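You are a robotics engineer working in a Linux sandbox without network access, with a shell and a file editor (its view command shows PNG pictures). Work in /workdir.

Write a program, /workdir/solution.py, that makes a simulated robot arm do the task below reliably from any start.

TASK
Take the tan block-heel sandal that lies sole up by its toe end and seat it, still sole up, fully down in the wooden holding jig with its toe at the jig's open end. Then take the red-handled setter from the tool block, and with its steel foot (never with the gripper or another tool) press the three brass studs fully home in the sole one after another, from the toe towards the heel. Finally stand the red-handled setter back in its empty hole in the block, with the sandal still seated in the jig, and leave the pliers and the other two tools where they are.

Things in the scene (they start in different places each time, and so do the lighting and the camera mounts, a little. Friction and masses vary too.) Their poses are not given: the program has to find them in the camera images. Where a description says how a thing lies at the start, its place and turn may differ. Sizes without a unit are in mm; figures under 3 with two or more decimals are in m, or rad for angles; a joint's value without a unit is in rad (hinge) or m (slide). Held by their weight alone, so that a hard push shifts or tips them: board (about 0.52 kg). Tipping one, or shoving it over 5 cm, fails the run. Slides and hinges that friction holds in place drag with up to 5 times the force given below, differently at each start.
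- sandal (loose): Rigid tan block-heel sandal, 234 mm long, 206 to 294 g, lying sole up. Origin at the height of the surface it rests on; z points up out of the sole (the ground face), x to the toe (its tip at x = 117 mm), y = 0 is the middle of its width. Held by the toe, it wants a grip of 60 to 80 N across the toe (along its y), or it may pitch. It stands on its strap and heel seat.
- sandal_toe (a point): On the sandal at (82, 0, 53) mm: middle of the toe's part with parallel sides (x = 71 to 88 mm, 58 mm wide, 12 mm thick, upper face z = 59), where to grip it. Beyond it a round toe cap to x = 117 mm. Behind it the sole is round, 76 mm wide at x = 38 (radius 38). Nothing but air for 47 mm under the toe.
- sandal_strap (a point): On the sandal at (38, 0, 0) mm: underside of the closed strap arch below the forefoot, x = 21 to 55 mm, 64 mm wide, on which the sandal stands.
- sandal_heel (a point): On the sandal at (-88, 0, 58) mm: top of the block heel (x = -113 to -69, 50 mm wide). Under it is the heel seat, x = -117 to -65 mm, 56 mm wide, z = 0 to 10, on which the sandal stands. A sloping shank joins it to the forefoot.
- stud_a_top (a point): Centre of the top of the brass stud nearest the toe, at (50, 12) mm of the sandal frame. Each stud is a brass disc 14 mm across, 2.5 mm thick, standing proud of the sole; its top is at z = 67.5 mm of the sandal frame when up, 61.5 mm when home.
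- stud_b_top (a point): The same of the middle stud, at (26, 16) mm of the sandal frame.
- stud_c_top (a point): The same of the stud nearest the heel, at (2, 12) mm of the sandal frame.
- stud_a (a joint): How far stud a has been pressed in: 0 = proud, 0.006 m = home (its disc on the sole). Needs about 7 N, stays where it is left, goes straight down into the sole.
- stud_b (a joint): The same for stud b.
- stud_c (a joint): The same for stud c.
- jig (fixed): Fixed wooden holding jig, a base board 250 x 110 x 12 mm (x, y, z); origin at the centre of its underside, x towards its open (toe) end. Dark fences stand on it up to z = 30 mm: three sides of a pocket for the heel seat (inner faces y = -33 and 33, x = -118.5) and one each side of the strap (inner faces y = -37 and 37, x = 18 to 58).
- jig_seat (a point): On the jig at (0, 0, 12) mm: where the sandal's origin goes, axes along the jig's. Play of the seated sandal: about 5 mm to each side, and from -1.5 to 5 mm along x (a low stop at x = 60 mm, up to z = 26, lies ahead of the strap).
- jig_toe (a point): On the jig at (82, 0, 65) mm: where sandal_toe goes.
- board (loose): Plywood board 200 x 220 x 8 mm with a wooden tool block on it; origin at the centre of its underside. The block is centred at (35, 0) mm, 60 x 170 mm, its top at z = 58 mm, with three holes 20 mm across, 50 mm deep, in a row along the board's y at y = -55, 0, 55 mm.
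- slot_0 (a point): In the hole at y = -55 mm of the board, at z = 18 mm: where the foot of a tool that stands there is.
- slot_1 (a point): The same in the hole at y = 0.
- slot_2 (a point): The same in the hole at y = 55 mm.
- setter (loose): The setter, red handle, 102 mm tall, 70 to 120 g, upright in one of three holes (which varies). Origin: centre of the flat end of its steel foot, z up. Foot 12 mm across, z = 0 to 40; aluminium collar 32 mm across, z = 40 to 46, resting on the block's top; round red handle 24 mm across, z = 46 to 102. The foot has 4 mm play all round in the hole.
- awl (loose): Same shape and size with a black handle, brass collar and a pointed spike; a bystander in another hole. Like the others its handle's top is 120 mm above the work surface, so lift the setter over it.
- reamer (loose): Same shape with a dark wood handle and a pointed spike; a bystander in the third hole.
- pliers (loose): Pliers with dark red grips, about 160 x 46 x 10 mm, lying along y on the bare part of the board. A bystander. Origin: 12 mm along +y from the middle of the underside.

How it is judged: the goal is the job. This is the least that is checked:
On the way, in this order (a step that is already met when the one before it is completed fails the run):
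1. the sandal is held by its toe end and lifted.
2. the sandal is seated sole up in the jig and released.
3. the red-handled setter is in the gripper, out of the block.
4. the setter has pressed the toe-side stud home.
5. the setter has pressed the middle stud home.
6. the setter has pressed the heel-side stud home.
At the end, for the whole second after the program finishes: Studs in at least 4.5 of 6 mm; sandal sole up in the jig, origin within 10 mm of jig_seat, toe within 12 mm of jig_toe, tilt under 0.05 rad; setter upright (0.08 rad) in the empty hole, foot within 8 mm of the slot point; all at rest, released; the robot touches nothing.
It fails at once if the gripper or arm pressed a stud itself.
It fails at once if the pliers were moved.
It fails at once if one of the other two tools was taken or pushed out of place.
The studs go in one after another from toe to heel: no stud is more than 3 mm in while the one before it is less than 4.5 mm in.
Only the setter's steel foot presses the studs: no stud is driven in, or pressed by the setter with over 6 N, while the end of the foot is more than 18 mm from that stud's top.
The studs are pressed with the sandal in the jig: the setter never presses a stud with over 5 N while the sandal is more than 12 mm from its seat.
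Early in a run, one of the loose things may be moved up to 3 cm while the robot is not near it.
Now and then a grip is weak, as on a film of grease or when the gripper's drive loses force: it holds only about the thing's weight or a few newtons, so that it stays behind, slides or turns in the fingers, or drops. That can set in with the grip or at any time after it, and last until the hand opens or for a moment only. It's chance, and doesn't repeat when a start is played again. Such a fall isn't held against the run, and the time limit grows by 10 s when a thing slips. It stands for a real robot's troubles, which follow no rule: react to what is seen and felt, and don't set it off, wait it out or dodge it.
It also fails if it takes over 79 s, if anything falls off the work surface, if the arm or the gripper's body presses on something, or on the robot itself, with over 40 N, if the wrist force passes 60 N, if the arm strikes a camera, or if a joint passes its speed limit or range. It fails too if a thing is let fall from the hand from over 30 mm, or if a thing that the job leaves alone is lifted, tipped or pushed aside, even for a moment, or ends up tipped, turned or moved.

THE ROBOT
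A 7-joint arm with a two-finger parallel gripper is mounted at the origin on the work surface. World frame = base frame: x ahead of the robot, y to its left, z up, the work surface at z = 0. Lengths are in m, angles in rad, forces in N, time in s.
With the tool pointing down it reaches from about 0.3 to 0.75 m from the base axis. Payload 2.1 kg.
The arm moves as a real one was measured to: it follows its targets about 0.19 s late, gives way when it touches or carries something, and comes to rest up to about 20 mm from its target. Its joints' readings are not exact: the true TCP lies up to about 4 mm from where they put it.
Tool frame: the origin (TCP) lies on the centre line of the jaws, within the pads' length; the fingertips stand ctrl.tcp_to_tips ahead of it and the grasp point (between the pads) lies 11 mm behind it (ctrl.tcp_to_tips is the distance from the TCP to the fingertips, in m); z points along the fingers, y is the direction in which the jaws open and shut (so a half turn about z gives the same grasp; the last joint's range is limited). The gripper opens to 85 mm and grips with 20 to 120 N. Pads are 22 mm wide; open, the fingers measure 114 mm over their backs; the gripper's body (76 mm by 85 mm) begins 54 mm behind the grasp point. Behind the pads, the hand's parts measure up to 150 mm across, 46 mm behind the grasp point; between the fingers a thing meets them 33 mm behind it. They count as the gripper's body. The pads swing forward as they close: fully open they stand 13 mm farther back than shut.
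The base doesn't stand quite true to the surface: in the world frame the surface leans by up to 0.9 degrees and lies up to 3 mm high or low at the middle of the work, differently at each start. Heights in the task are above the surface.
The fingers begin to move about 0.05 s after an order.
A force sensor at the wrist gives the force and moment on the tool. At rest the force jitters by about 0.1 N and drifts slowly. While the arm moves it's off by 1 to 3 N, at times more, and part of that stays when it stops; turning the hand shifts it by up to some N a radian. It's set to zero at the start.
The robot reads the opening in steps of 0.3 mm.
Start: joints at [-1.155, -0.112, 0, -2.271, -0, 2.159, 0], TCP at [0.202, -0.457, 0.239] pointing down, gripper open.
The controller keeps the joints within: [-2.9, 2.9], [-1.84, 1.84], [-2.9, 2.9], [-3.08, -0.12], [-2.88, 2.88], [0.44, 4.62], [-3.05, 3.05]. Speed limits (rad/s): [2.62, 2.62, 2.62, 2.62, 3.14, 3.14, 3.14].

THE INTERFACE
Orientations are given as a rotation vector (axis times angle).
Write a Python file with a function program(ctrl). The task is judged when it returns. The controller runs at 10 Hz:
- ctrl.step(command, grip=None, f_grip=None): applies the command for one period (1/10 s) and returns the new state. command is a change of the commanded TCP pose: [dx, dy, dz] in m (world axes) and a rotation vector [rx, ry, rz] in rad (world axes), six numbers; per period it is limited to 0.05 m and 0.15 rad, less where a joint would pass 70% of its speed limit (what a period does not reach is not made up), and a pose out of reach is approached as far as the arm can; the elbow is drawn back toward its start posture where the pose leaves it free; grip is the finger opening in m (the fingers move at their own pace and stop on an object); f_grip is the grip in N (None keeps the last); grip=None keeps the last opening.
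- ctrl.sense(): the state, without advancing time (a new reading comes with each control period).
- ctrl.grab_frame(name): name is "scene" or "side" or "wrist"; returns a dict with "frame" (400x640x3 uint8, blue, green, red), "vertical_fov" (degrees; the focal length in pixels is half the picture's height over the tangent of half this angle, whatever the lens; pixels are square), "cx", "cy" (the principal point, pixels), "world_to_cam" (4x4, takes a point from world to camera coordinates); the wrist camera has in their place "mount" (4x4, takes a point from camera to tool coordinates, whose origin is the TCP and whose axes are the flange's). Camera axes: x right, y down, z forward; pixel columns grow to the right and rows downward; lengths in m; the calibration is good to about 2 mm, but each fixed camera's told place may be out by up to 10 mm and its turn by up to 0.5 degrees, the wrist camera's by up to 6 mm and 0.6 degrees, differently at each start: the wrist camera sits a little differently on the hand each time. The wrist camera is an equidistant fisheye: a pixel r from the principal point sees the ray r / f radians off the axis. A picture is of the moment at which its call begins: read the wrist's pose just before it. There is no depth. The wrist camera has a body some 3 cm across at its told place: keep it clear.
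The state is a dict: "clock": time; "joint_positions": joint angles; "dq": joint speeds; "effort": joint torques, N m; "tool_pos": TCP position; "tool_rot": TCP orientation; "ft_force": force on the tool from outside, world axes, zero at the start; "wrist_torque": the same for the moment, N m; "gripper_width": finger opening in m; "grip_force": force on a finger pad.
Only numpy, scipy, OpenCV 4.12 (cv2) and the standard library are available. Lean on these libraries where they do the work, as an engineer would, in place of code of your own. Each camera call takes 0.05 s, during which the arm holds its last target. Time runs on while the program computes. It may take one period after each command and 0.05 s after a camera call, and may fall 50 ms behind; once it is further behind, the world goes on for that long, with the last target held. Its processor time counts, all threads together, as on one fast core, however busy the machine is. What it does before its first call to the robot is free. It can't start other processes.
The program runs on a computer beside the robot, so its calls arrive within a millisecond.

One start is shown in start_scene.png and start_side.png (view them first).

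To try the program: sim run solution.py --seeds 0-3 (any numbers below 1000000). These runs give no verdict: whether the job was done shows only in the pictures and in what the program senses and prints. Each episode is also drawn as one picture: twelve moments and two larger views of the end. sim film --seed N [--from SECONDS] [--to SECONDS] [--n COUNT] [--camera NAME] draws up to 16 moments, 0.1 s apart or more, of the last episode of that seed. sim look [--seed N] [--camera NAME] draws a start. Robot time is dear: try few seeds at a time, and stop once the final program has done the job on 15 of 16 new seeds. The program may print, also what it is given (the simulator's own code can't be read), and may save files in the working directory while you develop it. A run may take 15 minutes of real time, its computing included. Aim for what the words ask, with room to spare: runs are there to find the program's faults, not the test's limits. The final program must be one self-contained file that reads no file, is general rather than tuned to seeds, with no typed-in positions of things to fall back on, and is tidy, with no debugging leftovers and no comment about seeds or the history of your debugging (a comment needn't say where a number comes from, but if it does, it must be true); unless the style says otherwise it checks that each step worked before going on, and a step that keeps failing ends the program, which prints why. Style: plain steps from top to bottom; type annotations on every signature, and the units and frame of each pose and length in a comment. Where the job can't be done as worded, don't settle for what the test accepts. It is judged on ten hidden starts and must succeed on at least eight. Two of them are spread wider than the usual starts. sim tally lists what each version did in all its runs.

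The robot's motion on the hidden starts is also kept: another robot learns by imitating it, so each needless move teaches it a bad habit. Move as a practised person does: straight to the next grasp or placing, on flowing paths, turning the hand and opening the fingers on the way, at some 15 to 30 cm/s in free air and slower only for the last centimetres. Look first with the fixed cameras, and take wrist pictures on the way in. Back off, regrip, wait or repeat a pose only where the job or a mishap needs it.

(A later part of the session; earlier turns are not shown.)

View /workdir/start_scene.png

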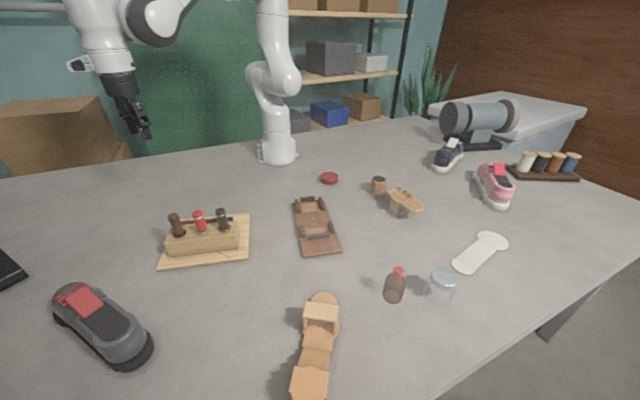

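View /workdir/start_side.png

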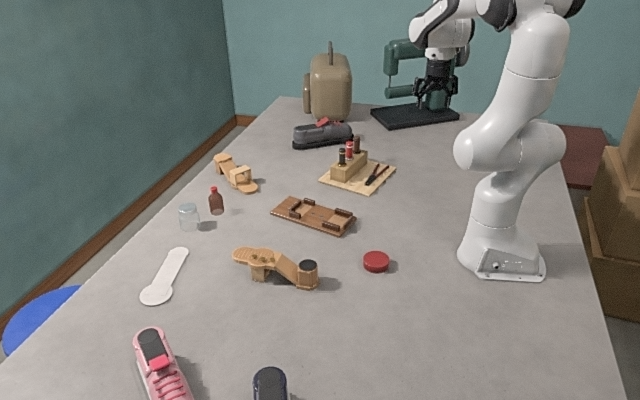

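```bash
cd /workdir; python3 show.py 0 s; python3 show.py 0 pbn 0 99 10,11,17,19,25,26,28,35,37,38,39,51
```

View /workdir/pics/z.png

```text
 0.35    201.1 -455.5  235.5 |e  -0  -0  -0   0   0  -0 |F   0.1  -0.0   0.1 |M -0.01 -0.01  0.00 |85.0 0
 0.45    201.2 -454.8  234.8 |e  -1  -1  -1   1   1  -0 |F  -0.5  -0.7   0.4 |M -0.07  0.05 -0.00 |85.0 0
 0.55    204.1 -449.4  232.9 |e  -2  -2  -3   5   4  -3 |F  -1.3  -0.8  -1.1 |M -0.10  0.10  0.00 |85.0 0
 0.65    213.7 -436.6  231.5 |e  -1  -1  -4   8   5  -4 |F  -1.3   0.2  -0.2 |M -0.09  0.07  0.01 |85.0 0
 0.75    228.8 -417.9  232.1 |e   3   1  -3   7   2  -2 |F  -2.2  -1.6   0.3 |M -0.06  0.02 -0.00 |85.0 0
 0.85    245.2 -395.2  234.5 |e   5   2  -1   4   1   1 |F   0.6  -1.3   0.0 |M -0.01 -0.04  0.00 |85.0 0
 0.95    259.1 -371.9  237.5 |e   4   2   2  -3   0   4 |F  -0.4  -0.6  -0.7 |M  0.02 -0.03  0.00 |85.0 0
 1.05    270.3 -349.6  239.2 |e  -1   1   4  -8   0   4 |F  -0.2   0.5   0.4 |M  0.02  0.01  0.00 |85.0 0
 1.15    281.5 -327.5  238.6 |e  -5  -0   3  -7   0   0 |F  -0.1   0.1   0.0 |M -0.00  0.05  0.00 |85.0 0
 1.25    295.4 -304.7  236.5 |e  -7  -0   1  -3   1  -2 |F  -1.2  -0.1   0.1 |M -0.01  0.05 -0.00 |85.0 0
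 1.35    312.7 -280.9  234.4 |e  -5   0  -1   0   2  -2 |F  -1.2   1.0  -2.1 |M -0.00  0.03 -0.00 |85.0 0
 1.45    331.6 -256.9  233.7 |e  -2   1  -2   1   3   1 |F  -0.2  -1.3  -0.4 |M  0.00 -0.01  0.01 |85.0 0
 1.55    348.9 -233.0  233.6 |e   0   1  -2  -1   4   2 |F   0.0   1.1   0.1 |M  0.02 -0.05  0.01 |85.0 0
 1.65    363.5 -210.1  234.0 |e  -1   1  -2  -3   4   2 |F   0.3   1.2   0.6 |M  0.05 -0.02 -0.00 |85.0 0
 1.75    376.8 -188.8  235.1 |e  -3  -1  -0  -5   2   0 |F  -0.8   1.2  -1.0 |M  0.04  0.04  0.01 |85.0 0
 1.90    398.5 -159.8  238.2 |e  -5  -7   3  -7  -4  -2 |F   0.3   0.3   0.2 |M  0.06 -0.00  0.00 |85.0 0
 2.00    411.7 -143.2  238.2 |e  -7 -14   3  -5  -4  -5 |F  -1.4  -1.0   0.0 |M -0.06  0.11  0.01 |85.0 0
 2.10    429.0 -119.6  236.9 |e  -5 -13   1   0  -1  -7 |F  -1.5  -1.5   1.0 |M -0.14  0.08 -0.00 |85.0 0
 2.25    460.0  -69.1  234.0 |e   2   2  -1  14   0  -2 |F   1.0   1.3   1.0 |M  0.12 -0.06  0.01 |85.0 0
 2.35    475.0  -42.1  232.7 |e   2   6  -3  19   1  -1 |F  -0.3   0.7  -1.1 |M  0.07 -0.00 -0.01 |85.0 0
 2.45    489.4  -23.2  233.4 |e   1   1  -2   0   2   5 |F  -1.0   1.0  -0.7 |M -0.01  0.05  0.00 |85.0 0
 2.65    515.9   11.7  236.1 |e   4   2   1 -16   5  10 |F  -0.2   1.0  -0.1 |M  0.11  0.00  0.00 |85.0 0
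 2.75    525.8   23.4  236.3 |e  -2  -9   1 -10   6   2 |F  -1.0   0.0  -1.0 |M -0.05  0.14  0.00 |85.0 0
 2.85    541.1   40.3  235.2 |e  -3 -13   3  -5  -0  -3 |F  -0.8  -2.1   1.4 |M -0.07  0.07 -0.00 |85.0 0
 3.00    568.2   76.3  223.9 |e  -1  -2   6   0  -6   0 |F  -1.0  -0.8   1.0 |M  0.10 -0.03 -0.01 |85.0 0
 3.10    581.5   96.7  210.3 |e  -1   5   7   5  -2   4 |F   0.5   2.3   1.4 |M  0.11  0.00  0.01 |85.0 0
 3.20    593.1  110.0  190.3 |e   0   9   6   4   2   4 |F  -0.8   0.8   0.8 |M  0.13 -0.02  0.00 |85.0 0
 3.35    603.5  114.5  150.6 |e   3   5  -3   2  11  -1 |F  -0.6  -0.7  -0.7 |M  0.09 -0.04  0.00 |85.0 0
 3.45    606.3  111.1  128.0 |e   3  -1  -6   0  13  -5 |F  -0.8   0.3   0.5 |M  0.05 -0.02  0.00 |85.0 0
 3.55    608.1  106.8  108.9 |e   4  -4  -5  -3   7  -7 |F  -0.1  -1.0  -1.6 |M  0.00 -0.02 -0.00 |85.0 0
 3.70    606.8  105.8   86.9 |e   1  -0  -3  -4  -0  -4 |F  -0.9  -0.4  -0.9 |M  0.03  0.03  0.01 |85.0 0
 3.80    605.5  107.2   79.3 |e  -0   5   1  -2  -1  -2 |F  -0.7   0.1  -0.0 |M  0.06  0.04  0.01 |85.0 0
 3.90    605.3  106.3   73.5 |e  -1   6   3  -2  -3   2 |F  -0.8   0.5  -0.6 |M  0.09  0.05  0.00 |85.0 0
 4.05    606.7   98.8   63.7 |e   1  -1   1  -3  -3   7 |F  -0.6   0.2  -0.1 |M  0.03  0.04  0.01 |85.0 0
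 4.15    607.5   94.2   57.1 |e   2  -6  -1  -4  -3   4 |F  -0.5  -0.6  -0.2 |M  0.00  0.02  0.01 |85.0 0
 4.25    607.5   93.0   50.4 |e   2  -8  -3  -7  -3   0 |F  -0.2  -1.5   0.2 |M -0.05  0.00 -0.00 |85.0 0
 4.35    606.3   98.0   45.0 |e   1  -3  -5 -10  -2  -1 |F  -0.6  -1.1  -1.6 |M -0.02  0.02  0.00 |85.0 0
 4.45    604.0  108.0   43.0 |e  -2   7  -4  -2   2  -2 |F  -0.7   1.1  -1.7 |M  0.10  0.08 -0.00 |85.0 0
 4.55    603.2  114.0   44.1 |e  -2  13  -2  10   4  -2 |F  -0.7   2.0  -0.8 |M  0.15  0.06  0.01 |85.0 0
 4.65    604.8  110.3   46.6 |e  -1   9   1  12   1   3 |F  -0.5   0.9  -0.4 |M  0.12  0.06  0.01 |85.0 0
 4.75    607.6   99.0   48.3 |e   2  -2   2   3  -3   4 |F  -0.9  -1.0   0.7 |M  0.01  0.02  0.02 |79.5 0
 4.85    608.8   89.0   47.6 |e   3 -12   2  -8  -4  -6 |F   0.2  -1.3   0.4 |M  0.10 -0.23 -0.00 |65.9 0
 4.95    609.3   88.2   47.7 |e   4 -13   2 -16  -6  -6 |F   0.6  -3.6   1.8 |M -0.95 -0.14  0.14 |55.7 79
 5.05    608.4   95.0   47.8 |e   3  -6   2 -13  -6  -2 |F   0.7  -4.7   5.1 |M -1.30 -0.11  0.21 |55.7 78
 5.20    606.7  105.5   48.0 |e   1   4   2  -2  -3   4 |F   0.4  -3.9   4.2 |M -1.16 -0.11  0.19 |55.7 78
 5.30    606.3  107.7   48.3 |e   1   6  -0   6  -1   7 |F   0.2  -1.5  -0.4 |M -0.52 -0.09  0.11 |55.7 79
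 5.40    604.9  107.5   50.5 |e  -1   6  -6  12   5   4 |F  -1.1   1.0  -4.5 |M -0.08 -0.14 -0.03 |55.7 80
 5.55    604.2  102.5   65.2 |e  -1   1 -12   6  10  -0 |F  -0.7   0.7  -1.9 |M -0.20 -0.17  0.01 |55.7 80
 5.65    605.1   99.6   79.5 |e  -0  -2 -11   1   5  -1 |F  -1.3  -0.0  -2.3 |M -0.23 -0.19 -0.00 |55.7 80
 5.75    605.5   98.1   95.1 |e   0  -2  -4  -1  -1  -0 |F  -0.4  -0.1  -1.7 |M -0.14 -0.19 -0.02 |55.7 80
 5.90    604.0   93.4  111.5 |e   0   5   8  -1  -7 -12 |F  -0.9  -0.5  -0.7 |M -0.10 -0.18 -0.03 |55.7 80
 6.00    601.6   85.5  113.7 |e  -0  13  10  -2  -7 -30 |F  -0.0   3.0  -1.0 |M  0.09 -0.15 -0.05 |55.7 80
 6.10    598.4   66.8  109.7 |e  -2  17   5  -2  -1 -22 |F  -0.4   4.0  -1.7 |M  0.23 -0.22 -0.05 |55.7 80
 6.25    593.9   14.6  101.6 |e  -4   5  -4  -2   6 -12 |F  -2.8  -1.6  -2.8 |M -0.20 -0.22  0.01 |55.7 80
 6.35    592.7  -19.9   99.9 |e  -4  -2  -6  -4   3 -20 |F  -2.1  -1.5  -2.1 |M -0.20 -0.28  0.02 |55.7 80
 6.45    592.4  -49.4  101.0 |e  -3  -6  -5  -5  -3  -1 |F  -2.2  -1.1  -3.5 |M -0.25 -0.22  0.06 |55.7 80
 6.60    593.1  -78.2  106.8 |e   1  -5   3  -8  -6  24 |F  -2.6  -3.2  -2.4 |M -0.32 -0.22  0.07 |55.7 80
 6.70    594.0  -83.9  107.9 |e   3   1   8  -5  -6  25 |F  -1.4  -1.2  -0.9 |M -0.19 -0.15  0.06 |55.7 80
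 6.80    594.0  -83.5  101.1 |e   4   6   8   8  -4  17 |F  -2.8  -0.3  -1.7 |M  0.01 -0.19  0.00 |55.7 80
 6.95    591.0  -88.5   79.8 |e   1   2  -3  13   1   2 |F  -2.6  -0.5  -2.7 |M -0.08 -0.27  0.01 |55.7 80
 7.05    589.7  -92.4   68.9 |e  -0  -2 -11  14   2  -9 |F  -0.3   4.6   0.1 |M  1.81 -0.64 -0.36 |55.7 80
 7.15    590.3  -91.9   68.2 |e   1  -1 -11   9   0  -8 |F  -2.8   1.6  -3.0 |M  0.50 -0.08 -0.10 |55.7 80
 7.30 Y  590.9  -91.2   76.3 |e   1  -0  -2  -2  -1   4 |F  -2.8  -0.6  -2.8 |M -0.04 -0.13  0.02 |55.7 80
 7.40 Y  592.9  -91.7   81.1 |e   3  -1   3  -8  -9   7 |F  -2.0  -0.1  -0.9 |M  0.00 -0.28 -0.01 |55.7 80
 7.50 Y  592.2  -91.9   80.0 |e   2  -1   3  -5  -8   2 |F  -2.0  -0.2  -1.8 |M -0.07 -0.28  0.02 |55.7 80
 7.60 Y  589.3  -90.8   75.8 |e  -0   0   1   6  -1  -3 |F  -2.0  -0.2  -2.8 |M -0.06 -0.23  0.00 |55.7 80
 7.70 Y  586.8  -90.9   70.5 |e  -3   0  -1  12   7  -2 |F  -1.8  -0.3  -2.7 |M -0.16 -0.31  0.05 |55.7 80
 7.80 Y  587.0  -91.0   66.1 |e  -3   0  -1  11   7  -2 |F  -2.2   1.8  -0.8 |M  0.56 -0.05 -0.14 |55.7 80
 7.90 Y  588.9  -90.7   62.2 |e  -1   0  -1   3   3   0 |F  -2.4   1.4  -0.3 |M  0.30  0.11 -0.08 |55.7 80
 8.00 Y  590.1  -90.5   58.1 |e   1   1  -0  -4   0   1 |F  -2.7   0.3  -0.3 |M  0.21  0.17 -0.09 |55.7 80
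 8.10 Y  590.7  -90.5   54.2 |e   1   1   0  -5  -2   2 |F  -2.2   2.2   9.3 |M  0.52  0.48 -0.16 |55.7 82
 8.25    590.7  -90.8   53.6 |e   1   0  -1  -0  -3   4 |F  -2.5  -0.7   0.3 |M  0.01  0.10  0.02 |61.5 0
 8.35    589.6  -92.6   53.0 |e   0  -1  -1   5  -1   5 |F  -2.7  -1.4   0.3 |M -0.02  0.07  0.02 |75.3 0
 8.45    588.4  -94.4   53.7 |e  -1  -3  -1   5   2   2 |F  -2.6  -0.6   0.1 |M -0.03  0.06  0.02 |84.8 0
 8.55    588.7  -94.9   55.1 |e  -1  -4   1   2   1  -0 |F  -2.2  -0.8  -0.2 |M -0.04  0.07  0.02 |85.0 0
 8.65    589.8  -93.3   56.9 |e   0  -2   2  -2  -1  -1 |F  -2.4  -1.7  -0.7 |M -0.03  0.07  0.01 |85.0 0
 8.75    590.4  -90.2   60.7 |e   1   1   1  -3  -1   2 |F  -1.3   0.2  -0.8 |M  0.04  0.03  0.02 |85.0 0
 8.85    589.2  -88.7   69.2 |e  -0   2  -1  -1   3   3 |F  -2.9  -0.1  -1.9 |M -0.01  0.04  0.02 |85.0 0
 8.95    588.2  -89.1   84.9 |e  -1   2  -3   4   4   3 |F  -4.0  -1.4  -1.9 |M  0.00  0.07  0.02 |85.0 0
 9.10    590.5  -93.2  121.1 |e   1  -2  -3   6  -2   4 |F  -2.6  -1.2   0.3 |M -0.04  0.02  0.01 |79.5 0
 9.20    590.9  -96.9  145.0 |e   4  -2  -5   3  -7  11 |F  -1.1  -0.9  -0.4 |M  0.03 -0.01  0.02 |65.9 0
 9.30    585.8 -103.7  167.8 |e   3  -1  -4  -2  -5   9 |F  -2.1  -0.0  -0.8 |M  0.06  0.04  0.03 |55.1 0
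 9.40    576.7 -115.4  188.9 |e   1  -1   2  -4  -1   3 |F  -3.1   0.1   2.4 |M  0.05  0.03  0.01 |55.1 0
 9.50    565.7 -131.7  203.5 |e  -1  -0   8  -1  -1  -0 |F  -2.5   0.5   1.8 |M  0.06  0.07  0.01 |55.1 0
 9.60    553.8 -151.0  208.4 |e  -2  -0  10   2  -4  -2 |F   0.2  -1.3   3.2 |M -0.00  0.05  0.01 |55.1 0
 9.70    542.0 -170.8  205.0 |e  -2  -0   6   4  -3  -4 |F  -1.1   0.3   0.2 |M -0.01  0.03  0.01 |55.1 0
 9.80    530.8 -189.8  198.2 |e  -2   0  -1   4   2  -5 |F  -1.2   0.2   0.3 |M -0.00  0.00  0.01 |55.1 0
 9.90    520.8 -208.1  193.1 |e  -1   2  -6   4   7  -4 |F  -2.0   1.1  -1.4 |M  0.02 -0.02  0.01 |55.1 0
10.00    511.6 -227.1  192.7 |e   1   3  -6   3   9  -2 |F  -0.5   1.9  -1.6 |M  0.02 -0.03  0.00 |55.1 0
10.10    502.0 -247.6  196.8 |e   2   2  -2   0   6  -2 |F   1.0   0.3  -0.3 |M  0.02 -0.07  0.00 |55.1 0
10.20    490.7 -269.2  202.3 |e   2   0   3  -3   1  -2 |F  -0.5   1.3  -0.8 |M -0.01 -0.05  0.01 |55.1 0
10.30    477.4 -290.3  205.6 |e   0  -1   7  -4  -2  -2 |F   0.3  -0.9   1.3 |M -0.02 -0.04  0.01 |55.1 0
10.40    463.9 -309.7  204.9 |e  -2  -1   6  -2  -1  -3 |F  -0.3   0.3   0.9 |M -0.05 -0.05 -0.00 |55.1 0
10.50    451.7 -327.3  201.2 |e  -3   2   2   2   0  -2 |F   0.8  -1.1   1.6 |M -0.05 -0.04  0.00 |55.1 0
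10.60    441.9 -344.9  196.6 |e  -1   4  -2   3   3  -1 |F   1.0  -0.8  -0.5 |M -0.01 -0.03 -0.00 |55.1 0
10.70    433.9 -364.4  194.5 |e   2   4  -4   2   6  -0 |F   2.5  -1.1   1.3 |M -0.00 -0.08 -0.01 |55.1 0
10.85    421.0 -395.9  196.5 |e   6   2  -2  -3   7  16 |F   0.4  -2.6  -1.2 |M -0.12 -0.07  0.01 |55.1 0
10.95    412.1 -412.0  199.1 |e   6   3  -0  -2   7  27 |F   2.9  -1.8  -0.2 |M -0.07 -0.11  0.01 |55.1 0
11.05    402.4 -426.4  201.3 |e   4   2   2  -1   5   6 |F   3.1  -0.9   0.4 |M -0.10 -0.08  0.01 |55.1 0
11.20    389.8 -442.1  199.7 |e  -3  -3   3   0   1 -28 |F  -0.5  -0.9  -0.5 |M -0.14  0.02  0.00 |55.1 0
11.30    386.7 -446.2  195.0 |e  -5  -6   4  -0   1 -32 |F   0.3  -2.4   1.2 |M -0.15 -0.01  0.01 |55.1 0
11.40    388.4 -444.7  184.8 |e  -4  -4   3  -1   0 -13 |F   1.1  -2.3   0.1 |M -0.13 -0.03  0.01 |55.1 0
11.55    395.6 -436.8  161.3 |e   3   5  -0   1   4  22 |F   1.3  -0.8  -1.0 |M -0.02 -0.10 -0.00 |55.1 0
11.65    398.2 -434.3  147.4 |e   6   7  -1   3   7  27 |F   2.8  -0.5   0.5 |M  0.00 -0.16  0.00 |55.1 0
11.75    396.3 -437.6  135.8 |e   4   4  -1   3   6  16 |F   2.5  -1.5  -0.2 |M -0.01 -0.15  0.00 |55.1 0
11.90    386.4 -449.0  123.4 |e  -6  -7  -1  -1   4 -13 |F   1.7  -2.2  -0.8 |M -0.13 -0.05  0.01 |55.1 0
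12.00    382.7 -453.0  118.8 |e -10 -11  -0  -2   3 -19 |F   0.7  -2.7  -0.6 |M -0.18  0.01  0.00 |55.1 0
12.10    386.3 -449.7  114.5 |e  -6  -7   1  -2  -0  -9 |F   0.5  -2.2  -0.3 |M -0.17  0.01  0.00 |55.1 0
12.25    399.5 -435.9  105.5 |e   7   6   1   3  -5  19 |F   2.1   0.7  -0.3 |M  0.01 -0.13 -0.00 |55.1 0
12.35    403.5 -431.2   99.6 |e  11  11   1   4  -4  18 |F   2.9   0.6  -0.2 |M  0.04 -0.18 -0.00 |55.1 0
12.45    400.6 -433.8   94.3 |e   8   8  -0   3  -2   3 |F   1.4  -0.0   0.5 |M  0.00 -0.15 -0.00 |55.1 0
12.55    392.1 -441.9   89.9 |e  -1  -0  -2   1   0 -10 |F   1.5  -0.2   0.3 |M -0.08 -0.09 -0.01 |55.1 0
12.65    383.5 -449.5   87.6 |e -10  -8  -3   0   1 -13 |F   0.8  -1.8  -0.4 |M -0.14  0.02  0.01 |55.1 0
12.75    381.6 -451.7   87.9 |e -12 -10  -2  -1   1  -7 |F  -0.3  -2.2   0.4 |M -0.17  0.04  0.01 |55.1 0
12.90    392.4 -442.7   89.6 |e  -1  -1  -1  -2   2   4 |F   1.3  -1.2  -0.8 |M -0.08 -0.07 -0.00 |49.0 0
13.00    400.9 -435.0   91.1 |e   8   7   1  -2   1   6 |F   2.6  -0.8   0.3 |M  0.03 -0.15 -0.00 |34.3 0
13.10    404.1 -432.5   91.9 |e  11   9   2  -1  -1   4 |F   3.1   1.1   1.0 |M  0.25 -0.21 -0.00 |20.5 95
13.20    399.5 -436.8   92.1 |e   6   5   2  -0  -3  -1 |F   3.3   3.8   1.6 |M  1.38 -0.62  0.01 |20.2 96
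13.35    390.6 -444.7   92.0 |e  -3  -3   2   3  -6  -2 |F   4.5   2.2   5.2 |M  0.95 -0.84  0.00 |20.2 97
13.45    387.9 -447.1   92.1 |e  -5  -6   0   3  -6  -2 |F   2.3   1.2   1.8 |M  0.62 -0.58  0.02 |20.2 97
13.55    387.6 -445.8   93.0 |e  -6  -4  -4   1   3   1 |F   0.9  -0.9  -2.2 |M -0.09 -0.03  0.01 |20.2 96
13.70    391.9 -441.5  105.2 |e  -1   0  -9  -3  16  -0 |F   1.7  -1.2  -1.9 |M -0.06 -0.11  0.01 |20.2 96
13.80    395.7 -439.8  119.4 |e   3   2 -11  -3  14  -0 |F  -0.1  -2.7  -1.7 |M -0.37  0.54 -0.02 |20.2 96
13.90    395.8 -441.5  140.6 |e   3   0 -10  -1   9  -2 |F   0.8  -1.7  -2.1 |M -0.01 -0.12 -0.00 |20.2 96
14.05    392.4 -447.7  182.2 |e  -1  -6   3  -3  -8  -1 |F   1.0  -0.9   0.5 |M -0.12 -0.07  0.01 |20.2 96
14.15    389.2 -448.7  202.9 |e  -4  -7   8  -4 -14  -1 |F   0.5  -0.8   0.4 |M -0.16  0.00 -0.00 |20.2 96
14.25    388.7 -443.9  214.4 |e  -5  -4   8  -4  -9   0 |F   0.7  -2.0   0.0 |M -0.13  0.06  0.01 |20.2 96
14.40    397.9 -426.5  215.3 |e  -0   4   1   1   5  -1 |F   2.3  -2.4  -0.5 |M -0.11 -0.13  0.00 |20.2 96
14.50    404.8 -412.3  210.5 |e   1   3  -5   8  14  -1 |F   1.7  -0.8  -0.5 |M -0.12 -0.09  0.01 |20.2 96
14.60    413.6 -396.0  207.7 |e   1  -1  -7   9  14  -2 |F   1.4  -1.9  -1.7 |M -0.20 -0.09  0.01 |20.2 96
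14.75    428.8 -363.9  212.5 |e  -0  -6  -3   0   2  -0 |F   1.9  -1.1  -1.2 |M -0.03 -0.14 -0.00 |20.2 96
14.85    436.0 -342.5  218.6 |e  -4 -10   4  -5  -3   1 |F   0.3  -1.9  -1.5 |M -0.15 -0.03  0.01 |20.2 96
14.95    445.6 -314.8  222.6 |e  -5  -8   8  -6  -5  -2 |F  -0.1  -3.1  -0.3 |M -0.20  0.00 -0.00 |20.2 96
15.10    465.5 -262.6  220.7 |e  -2   5   6  -2  -0   2 |F   1.6   1.9   0.2 |M  0.11 -0.15 -0.01 |20.2 96
15.20    476.2 -236.0  216.6 |e  -2   6   1  -2   2   4 |F   2.1  -1.0  -1.5 |M -0.00 -0.11  0.00 |20.2 96
15.30    486.3 -213.8  213.2 |e  -3   2  -2  -2   1   1 |F   0.3  -1.2  -1.7 |M -0.06 -0.02 -0.00 |20.2 96
15.45    502.8 -182.7  211.2 |e  -3  -5  -4  -0  -1  -2 |F   2.3   0.4  -0.4 |M  0.01 -0.10  0.00 |20.2 96
15.55    513.1 -164.6  212.4 |e  -4 -13  -3   2  -2  -4 |F   0.7  -3.4  -1.8 |M -0.20 -0.03  0.01 |20.2 96
15.65    525.1 -139.1  215.3 |e  -2 -13   0   3   3  -4 |F   2.2  -4.7  -1.4 |M -0.24 -0.05  0.00 |20.2 96
15.80    544.6  -89.5  218.6 |e   3   3   4  -4   5   5 |F   2.8   1.6  -0.3 |M  0.16 -0.14 -0.01 |20.2 96
15.90    551.8  -67.3  217.0 |e   4  10   5  -9   4   9 |F   2.9   1.3  -0.2 |M  0.15 -0.17 -0.01 |20.2 96
16.00    555.4  -57.7  209.6 |e   3  11   3  -8  -2   5 |F   2.0   1.1   0.9 |M  0.17 -0.16 -0.01 |20.2 96
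16.15    553.3  -64.2  189.4 |e  -0   1  -2  -1  -0 -12 |F   2.2  -0.9  -2.3 |M -0.05 -0.08  0.00 |20.2 96
16.25    551.2  -72.0  178.0 |e  -2  -6  -3   3   5 -11 |F   1.5  -2.9  -1.4 |M -0.18 -0.06  0.01 |20.2 96
16.35    551.7  -74.6  170.3 |e  -2  -9  -2   3   7  -3 |F   1.2  -3.2  -1.3 |M -0.22 -0.07 -0.00 |20.2 96
16.50    555.5  -64.9  164.8 |e   1   1  -1  -3   3   7 |F   1.8  -1.0  -1.1 |M -0.06 -0.11  0.01 |20.2 96
16.60    557.4  -55.8  164.5 |e   3  10  -0  -5   0   7 |F   1.3  -0.1  -0.7 |M  0.09 -0.10 -0.00 |20.2 96
16.70    557.9  -52.4  164.7 |e   3  13  -0  -3  -1   6 |F   1.3   0.9  -1.1 |M  0.13 -0.10  0.00 |20.2 96
16.85 Y  555.7  -63.3  165.3 |e   1   2   0   3  -2  -1 |F   1.7  -1.4  -0.4 |M -0.07 -0.08  0.01 |20.2 96
16.95 Y  554.2  -72.7  165.3 |e  -1  -7   1   3  -2  -3 |F   1.3  -2.9  -1.1 |M -0.20 -0.06  0.00 |20.2 96
17.05 Y  553.5  -76.4  164.9 |e  -2 -11   1   0  -1  -4 |F   1.4  -2.3  -0.2 |M -0.19 -0.05  0.01 |20.2 96
17.15 Y  554.3  -71.6  162.9 |e  -1  -6   1  -4   1  -1 |F   1.0  -1.6  -0.1 |M -0.16 -0.07  0.01 |20.2 96
17.25 Y  556.2  -61.0  159.4 |e   1   5   1  -5   1   1 |F   1.5  -0.8  -0.5 |M  0.01 -0.10  0.00 |20.2 96
17.35 Y  558.1  -53.1  156.3 |e   3  12   1  -4  -2   4 |F   1.6  -0.3   5.9 |M -0.21  0.08 -0.01 |20.2 97
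17.45 Y  559.1  -54.3  156.4 |e   4  11   5   0  -6   4 |F   0.8   0.6   5.3 |M  0.32  0.07 -0.02 |20.2 97
17.55 Y  559.3  -62.5  156.5 |e   4   3  10   4 -11   3 |F   2.3   0.6   4.5 |M  0.16 -0.27 -0.00 |20.2 97
17.65 Y  558.0  -72.9  155.4 |e   3  -7  12   2 -11  -1 |F   2.5  -1.6   3.0 |M -0.19 -0.26  0.00 |20.2 97
17.75 Y  552.5  -77.2  148.4 |e  -3 -12   9  -1   4  -7 |F   0.7  -2.3   3.7 |M -0.24 -0.36  0.03 |20.2 97
17.85 Y  553.4  -74.4  147.7 |e  -2  -9  13  -8   3  -6 |F   1.6  -5.3   9.8 |M -1.78  0.12  0.05 |20.2 98
17.95 Y  554.6  -70.5  147.9 |e  -1  -5  17 -18   1  -1 |F  -0.8  -6.6  12.6 |M -2.54  0.82  0.03 |20.2 98
18.05 Y  555.8  -67.2  147.4 |e   1  -2  20 -18  -2   3 |F  -0.3  -6.7  14.6 |M -2.49  0.78  0.03 |20.2 98
18.15 Y  555.6  -67.8  147.4 |e   1  -2  24 -10  -2   4 |F  -0.6  -7.1  14.9 |M -2.43  0.74  0.04 |20.2 98
18.25 Y  555.2  -70.3  147.2 |e   0  -5  28   0  -3   4 |F  -1.9  -5.9  18.8 |M -1.62  1.06  0.01 |20.2 98
18.35 Y  555.0  -71.0  147.2 |e  -0  -5  32   5  -3   1 |F  -1.0  -5.7  20.4 |M -1.61  1.06  0.01 |20.2 99
18.45 Y  555.1  -70.5  147.1 |e  -0  -5  36   1  -3  -1 |F  -0.5  -6.1  21.6 |M -1.77  0.77  0.02 |20.2 98
18.55 Y  555.2  -69.0  146.8 |e   0  -3  40 -10  -1  -2 |F   0.4  -6.5  23.3 |M -2.36  0.44  0.05 |20.2 99
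18.65 Y  555.4  -67.8  146.5 |e   0  -2  44 -16  -0  -1 |F   0.5  -7.2  24.6 |M -2.79  0.47  0.05 |20.2 99
18.75 Y  555.4  -67.7  146.4 |e   0  -2  47 -13  -0   3 |F   0.4  -7.9  27.3 |M -2.92  0.55  0.04 |20.2 99
18.85 Y  555.2  -68.7  146.4 |e   0  -3  51  -3  -1   6 |F  -0.5  -7.1  31.3 |M -2.53  0.90  0.02 |20.2 100
18.95 Y  555.1  -69.6  146.4 |e  -0  -4  55   5  -2   4 |F  -0.5  -6.9  33.9 |M -2.24  1.05  0.03 |20.2 100
19.05 Y  555.1  -69.4  146.3 |e  -0  -4  59   5  -2  -1 |F   0.7  -8.3  33.7 |M -2.71  0.64  0.04 |20.2 100
19.15 Y  555.1  -69.2  146.1 |e  -0  -4  63  -3  -1  -5 |F   0.1  -7.3  36.2 |M -2.41  0.75  0.04 |20.2 100
19.25 Y  555.3  -67.8  145.8 |e   0  -2  67 -11  -0  -3 |F   0.2  -7.8  38.1 |M -3.10  0.59  0.06 |20.2 100
19.35 Y  555.5  -67.0  145.6 |e   0  -1  71 -11  -0  -1 |F  -0.2  -8.4  40.0 |M -3.14  0.85  0.02 |20.2 100
19.50    555.7  -67.5  145.8 |e   1  -2   0  -4  -1   8 |F  -1.3  -7.7  39.1 |M -2.93  1.36  0.01 |20.2 100
19.60    555.6  -68.6  147.3 |e   0  -3  -1   1  -3   6 |F   0.6  -7.8  14.9 |M -2.62  0.49  0.05 |20.2 98
19.70    554.6  -66.6  150.6 |e  -0  -1  -2   9   2  -2 |F   1.7  -3.4  -1.0 |M -0.48 -0.15  0.01 |20.2 96
19.80    553.5  -60.0  155.3 |e  -1   6  -3  12   9  -7 |F   1.3  -1.6  -1.0 |M -0.26 -0.01  0.01 |20.2 96
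19.90    552.0  -52.7  159.7 |e  -0  12  -1  10  10  -5 |F   1.7  -1.3  -0.1 |M -0.12 -0.19  0.00 |20.2 96
20.00    546.7  -49.3  162.0 |e   1  13   2   7   7   2 |F   2.3   0.3  -1.1 |M  0.04 -0.15  0.00 |20.2 96
20.10    539.3  -51.5  162.9 |e   2   8   3   4   1   5 |F   1.8  -1.5  -1.0 |M -0.03 -0.08 -0.00 |20.2 96
20.25 Y  530.4  -59.9  162.7 |e  -2  -2   2   1  -3   3 |F   0.9  -1.5  -1.1 |M -0.11 -0.04  0.01 |20.2 96
20.35 Y  528.4  -62.7  162.4 |e  -4  -5   2   0  -1   0 |F   1.5  -2.3  -1.1 |M -0.19 -0.08 -0.00 |20.2 96
20.45 Y  529.0  -60.4  161.8 |e  -3  -3   3   1  -1  -2 |F   0.9  -1.5  -0.9 |M -0.16 -0.06  0.01 |20.2 96
20.55 Y  531.7  -53.6  159.7 |e  -1   4   3   2   2  -4 |F   1.6  -1.3  -0.7 |M -0.06 -0.11  0.00 |20.2 96
20.65 Y  535.3  -48.5  159.4 |e   3   9   5   2   0  -2 |F   2.1  -0.8   3.0 |M -0.11  0.02 -0.00 |20.2 97
20.75 Y  535.9  -48.9  159.1 |e   4   9   9   2  -1   1 |F   0.2   0.4   7.7 |M  0.24  0.27 -0.02 |20.2 97
20.85 Y  536.3  -53.2  159.0 |e   4   4  13   1  -5   5 |F   1.7  -0.1  10.1 |M  0.24  0.03 -0.01 |20.2 97
20.95 Y  536.3  -58.7  158.5 |e   4  -1  16   0  -9   4 |F   2.0  -0.8  10.7 |M  0.15 -0.30  0.01 |20.2 97
21.05 Y  535.8  -61.3  157.9 |e   4  -4  20  -0  -9   1 |F   2.8  -1.1  11.0 |M  0.08 -0.57  0.01 |20.2 97
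21.15 Y  535.5  -60.5  157.1 |e   3  -3  23  -0 -10  -2 |F   4.4  -2.4  11.3 |M -0.60 -0.94  0.02 |20.2 97
21.25 Y  534.7  -58.4  155.3 |e   3  -1  25   0  -7  -6 |F   3.6  -3.0  12.2 |M -0.78 -0.48  0.01 |20.2 98
21.35 Y  532.7  -56.2  152.1 |e   0   1  26   1  -1  -4 |F   1.7  -2.6  23.5 |M -0.78 -0.10  0.01 |20.2 99
21.45 Y  532.7  -55.8  152.1 |e   1   2  30   1  -1  -2 |F   1.5  -2.5  18.9 |M -0.69  0.08  0.01 |20.2 98
21.55 Y  532.6  -56.2  152.0 |e   0   1  34   1  -1   3 |F   1.1  -1.4  19.8 |M -0.43  0.13 -0.00 |20.2 98
21.65 Y  532.5  -56.7  151.9 |e   0   1  38   1  -0   3 |F   1.5  -0.7  21.6 |M -0.13  0.11 -0.01 |20.2 98
21.75 Y  532.4  -56.7  151.8 |e   0   1  42   1  -0   3 |F   1.8  -0.4  23.5 |M -0.13  0.06 -0.00 |20.2 99
21.85 Y  532.4  -56.7  151.7 |e   0   1  45   1   0  -0 |F   2.0  -0.7  26.2 |M -0.14  0.08  0.00 |20.2 99
21.95 Y  532.4  -56.7  151.6 |e   0   1  49   1   0  -2 |F   1.5  -0.7  28.3 |M -0.13  0.13 -0.01 |20.2 99
22.05 Y  532.3  -56.7  151.4 |e   0   1  53   1   0  -2 |F   1.3  -0.6  30.7 |M -0.12  0.19 -0.01 |20.2 99
22.15 Y  532.3  -56.7  151.3 |e   0   1  57   1   1  -2 |F   1.2  -0.5  32.7 |M -0.11  0.24 -0.00 |20.2 99
22.25 Y  532.3  -56.7  151.2 |e   0   1  61   1   1  -1 |F   0.9  -0.5  35.0 |M -0.09  0.30 -0.01 |20.2 100
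22.35 Y  532.2  -56.7  151.1 |e   0   1  65   1   1  -1 |F   0.9  -0.2  37.2 |M -0.07  0.34 -0.01 |20.2 100
22.45 Y  532.2  -56.7  150.9 |e   0   1  69   1   1  -1 |F   0.9  -0.1  39.6 |M -0.05  0.40 -0.01 |20.2 100
22.60    532.3  -56.8  151.0 |e   0   1   0   1   1  -1 |F   0.4  -0.0  37.9 |M  0.00  0.49 -0.01 |20.2 100
22.70    532.8  -57.0  152.3 |e   1   1   0   1  -2  -1 |F   1.2  -0.6  12.7 |M -0.04  0.18 -0.00 |20.2 98
22.80    531.1  -57.3  154.3 |e  -1   0  -1   1   4  -2 |F   1.6  -0.5  -1.7 |M -0.05 -0.10  0.01 |20.2 97
22.90    528.3  -57.5  157.9 |e  -4   0  -1   1  11  -1 |F   1.4  -0.6  -1.0 |M -0.07 -0.08  0.00 |20.2 96
23.00    526.1  -57.7  161.4 |e  -3  -0   1   1  11   1 |F   1.7  -1.4  -0.2 |M -0.09 -0.21  0.00 |20.2 96
23.10    520.3  -57.5  162.6 |e  -2   0   2   1   8   3 |F   1.5  -0.4  -0.5 |M -0.07 -0.15  0.01 |20.2 96
23.20    513.2  -56.9  162.4 |e  -1   1   2   4   2   2 |F   0.2  -0.6  -0.6 |M -0.04 -0.05 -0.00 |20.2 96
23.35 Y  506.1  -56.7  162.3 |e  -2   1   2   2  -3   1 |F   1.4  -0.8  -0.7 |M -0.07 -0.06  0.01 |20.2 96
23.45 Y  504.6  -56.7  162.3 |e  -3   1   2   2  -3  -1 |F   1.4  -0.9  -0.6 |M -0.06 -0.07  0.00 |20.2 96
23.55 Y  504.9  -56.9  161.9 |e  -3   1   3   1  -1  -3 |F   1.0  -0.7   1.5 |M -0.03  0.14  0.00 |20.2 97
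23.65 Y  507.5  -57.1  161.8 |e  -0   0   5   1  -3  -3 |F   0.3  -1.5   3.3 |M -0.14  0.19 -0.00 |20.2 97
23.75 Y  509.9  -57.4  161.5 |e   2   0   8   1  -3  -3 |F   0.5  -1.1   6.4 |M -0.17  0.31  0.01 |20.2 97
23.85 Y  510.2  -57.4  161.3 |e   2   0  11   1  -3  -3 |F   0.6  -1.2   8.4 |M -0.18  0.32  0.00 |20.2 97
23.95 Y  510.1  -57.4  161.2 |e   2   0  15   1  -3  -3 |F   1.4  -1.2  10.4 |M -0.21  0.08  0.01 |20.2 97
24.05 Y  509.9  -57.5  160.9 |e   2  -0  19   1  -3  -3 |F   1.9  -1.2  10.7 |M -0.25 -0.09  0.01 |20.2 97
24.15 Y  509.5  -57.5  160.0 |e   2  -0  22   1  -4  -3 |F   2.6  -1.3  11.5 |M -0.26 -0.36  0.02 |20.2 97
24.25 Y  509.1  -57.5  158.1 |e   1  -0  24   1  -4  -2 |F   3.7  -1.4  11.8 |M -0.29 -0.57  0.02 |20.2 97
24.35 Y  508.8  -57.5  155.2 |e   1  -0  25   1  -2  -2 |F   3.6  -1.8  12.2 |M -0.29 -0.69  0.02 |20.2 97
24.45 Y  509.0  -57.2  154.6 |e   1   0  28   1  -3  -1 |F   1.4  -1.6  19.4 |M -0.27  0.01  0.00 |20.2 99
24.55 Y  509.0  -57.2  154.6 |e   1   0  32   0  -2  -1 |F   1.5  -1.2  19.5 |M -0.23  0.02  0.02 |20.2 98
24.65 Y  508.9  -57.3  154.5 |e   1   0  36   0  -2  -1 |F   1.3  -0.8  21.8 |M -0.11 -0.01  0.01 |20.2 98
24.75 Y  508.9  -57.3  154.4 |e   1   0  40   0  -2  -1 |F   1.2  -0.8  23.9 |M -0.11  0.01  0.01 |20.2 98
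24.85 Y  508.8  -57.2  154.2 |e   1   0  44   0  -2  -1 |F   1.4  -0.8  26.1 |M -0.16  0.02  0.00 |20.2 99
24.95 Y  508.8  -57.2  154.1 |e   1   0  48   0  -1  -1 |F   1.4  -0.8  28.3 |M -0.16  0.03  0.01 |20.2 99
25.05 Y  508.7  -57.2  154.0 |e   1   0  52   0  -1  -1 |F   1.4  -0.8  30.5 |M -0.14  0.06  0.01 |20.2 99
25.15 Y  508.7  -57.2  153.8 |e   1   0  56   0  -1  -1 |F   1.4  -0.8  32.6 |M -0.13  0.08  0.01 |20.2 99
25.25 Y  508.7  -57.2  153.7 |e   1   0  59   0  -1  -1 |F   1.4  -0.9  35.0 |M -0.14  0.12  0.01 |20.2 99
25.35 Y  508.6  -57.2  153.6 |e   1   0  63   0  -1  -1 |F   1.0  -0.7  37.3 |M -0.14  0.17  0.00 |20.2 100
25.45 Y  508.6  -57.2  153.4 |e   1   0  67   0  -0  -1 |F   1.2  -0.6  39.7 |M -0.13  0.22  0.00 |20.2 100
25.60    508.7  -57.2  153.5 |e   1   0  -0   0  -0  -1 |F   1.0  -0.9  37.8 |M -0.13  0.30  0.01 |20.2 100
25.70    509.0  -57.4  154.8 |e   1   0  -1   0  -3  -1 |F   2.5  -1.5  12.2 |M -0.22 -0.44  0.01 |20.2 97
25.80    505.7  -57.4  157.1 |e  -2   0  -6   1   8  -1 |F   0.8  -1.2  -2.9 |M -0.06 -0.06 -0.00 |20.2 97
25.95    502.9  -57.5  175.3 |e  -5  -0  -8   2  21   1 |F   2.0  -1.1  -0.7 |M -0.08 -0.11  0.01 |20.2 97
26.05    504.8  -58.1  193.6 |e  -3   0  -4   0  13   3 |F   0.8  -1.6  -1.0 |M -0.02 -0.11 -0.00 |20.2 97
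26.15    506.4  -62.1  211.5 |e   0   0   3  -2  -1   6 |F   2.7  -0.6  -0.2 |M  0.05 -0.13 -0.00 |20.2 96
26.30    502.2  -78.2  226.2 |e   1   2  11  -2  -9   5 |F   1.8  -0.5  -0.3 |M -0.04 -0.07  0.00 |20.2 96
26.40    496.5  -92.3  225.8 |e   1   8  11   1  -5   4 |F   3.0  -0.9   0.4 |M  0.08 -0.14  0.00 |20.2 96
26.50    486.2 -115.0  218.9 |e  -2  10   4   3   4   4 |F   1.8   1.1  -0.4 |M  0.09 -0.11 -0.01 |20.2 96
26.65    470.2 -162.9  209.4 |e  -6   2  -6   3   8  -1 |F   0.8  -1.3  -1.1 |M -0.20 -0.02  0.00 |20.2 96
26.75    462.5 -188.4  206.8 |e  -5   3  -8   3   5  -3 |F   1.0  -2.5  -2.2 |M -0.12 -0.12  0.00 |20.2 96
26.85    457.2 -213.6  209.6 |e  -3   5  -5   2   3   1 |F  -1.1  -0.3  -2.4 |M -0.01 -0.04  0.00 |20.2 96
27.00    450.8 -255.5  220.6 |e   3   3   5  -1   0   4 |F   0.2  -2.8   0.6 |M -0.15 -0.08  0.01 |20.2 96
27.10    445.4 -279.2  224.4 |e   6   6   9  -4   1   4 |F   3.5  -0.1  -0.3 |M  0.04 -0.11  0.01 |20.2 96
27.20    437.5 -305.4  222.8 |e   6   7   8  -0  -3   3 |F   1.0  -0.3   0.4 |M  0.05 -0.15  0.00 |20.2 96
27.35    418.5 -351.2  213.1 |e  -1   1  -2  13  -2  -4 |F   0.7  -1.4  -1.9 |M -0.23 -0.02  0.00 |20.2 96
27.45    408.6 -377.2  207.9 |e  -3   2  -7  13   1  -6 |F   1.2  -1.0  -0.8 |M -0.08 -0.02  0.00 |20.2 96
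27.55    402.2 -402.6  207.9 |e  -2   1  -7   5   4  -2 |F   1.6  -0.7  -3.0 |M -0.12 -0.03  0.01 |20.2 96
27.70    397.5 -432.5  215.4 |e   1  -4   0  -3   6   2 |F   1.2  -2.2  -0.8 |M -0.21 -0.07  0.00 |20.2 96
27.80    396.6 -442.5  219.1 |e   2  -5   5  -3   4   2 |F   1.8  -1.1   0.1 |M -0.11 -0.06  0.01 |20.2 96
27.90    395.2 -446.1  217.0 |e   2  -5   6   1  -2   2 |F   2.1  -2.0   0.1 |M -0.10 -0.08  0.00 |20.2 96
28.05    391.2 -445.2  201.3 |e  -2  -4   1   7  -5   1 |F   1.3  -1.1  -0.3 |M -0.08 -0.04  0.00 |20.2 96
28.15    389.6 -442.8  188.6 |e  -4  -1   0   8  -1   1 |F   1.8  -1.0  -2.0 |M -0.09 -0.03  0.01 |20.2 96
28.25    391.1 -440.3  175.3 |e  -2   1   0   5   1  -2 |F   0.7  -1.2  -1.2 |M -0.07 -0.06  0.01 |20.2 96
28.40    395.3 -438.1  156.1 |e   2   3  -0   1   4  -0 |F   1.4  -0.7  -0.8 |M -0.02 -0.12  0.00 |20.2 96
28.50    396.2 -439.3  147.6 |e   3   2   0   0   5   3 |F   1.4  -1.0  -1.2 |M -0.03 -0.16  0.00 |20.2 96
28.60    394.1 -442.8  141.9 |e   1  -1  -0   2   2   5 |F   2.2  -0.9  -2.1 |M -0.04 -0.14  0.00 |20.2 96
28.75    387.7 -448.7  138.0 |e  -5  -7  -2   3  -2   0 |F   0.3  -1.5  -0.6 |M -0.10 -0.02  0.01 |20.2 96
28.85    386.6 -449.4  137.7 |e  -7  -8  -2   2  -3  -5 |F   0.6  -1.9  -1.4 |M -0.12  0.00  0.01 |20.2 96
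28.95    389.6 -445.6  138.7 |e  -4  -4  -1  -0  -0  -6 |F   1.1  -0.9  -0.8 |M -0.11 -0.03 -0.00 |20.2 96
29.10 Y  397.8 -437.2  141.1 |e   5   4   1  -4   2   1 |F   2.7  -0.4  -0.4 |M -0.01 -0.13 -0.00 |20.2 96
29.20 Y  400.4 -434.8  141.5 |e   7   7   2  -3   0   4 |F   2.3  -0.7  -1.0 |M  0.01 -0.17 -0.00 |20.2 96
29.30 Y  397.5 -437.1  140.4 |e   4   4   2  -1   0   4 |F   1.7  -0.5   0.2 |M  0.02 -0.17 -0.00 |20.2 96
29.40 Y  390.0 -443.6  136.9 |e  -3  -2   2   3  -1   2 |F   0.6  -1.5  -0.1 |M -0.08 -0.07  0.00 |20.2 96
29.50 Y  383.6 -449.7  131.8 |e -10  -8   1   3   0  -3 |F  -1.1   2.3  14.9 |M  0.60 -0.02  0.01 |20.2 99
29.60    385.7 -450.0  131.0 |e  -7  -8  -1  -0  -5  -6 |F   0.0  -1.8  -0.6 |M -0.19  0.01  0.00 |26.0 0
29.70    392.1 -443.5  129.4 |e  -1  -2  -2  -1  -3  -4 |F   1.8  -1.3  -1.4 |M -0.09 -0.05 -0.01 |41.0 0
29.80    399.3 -436.6  130.2 |e   6   5  -2  -3   1   2 |F   2.3   0.2  -0.3 |M -0.01 -0.15  0.01 |54.6 0
29.90    401.6 -433.0  132.4 |e   8   9   1  -1   3   7 |F   2.4   0.2  -1.2 |M  0.03 -0.15 -0.00 |55.1 0
30.00    397.9 -436.4  137.0 |e   5   5   3   1   3   5 |F   2.2   0.1  -2.0 |M  0.01 -0.14  0.00 |55.1 0
30.10    390.7 -444.9  146.8 |e  -2  -3   1   3   1   1 |F   0.4  -2.0   0.5 |M -0.09 -0.04  0.00 |55.1 0
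30.20    385.8 -452.3  158.4 |e  -7 -11   1  -1  -5  -4 |F   0.4  -2.9   1.3 |M -0.18  0.01  0.01 |55.1 0
```

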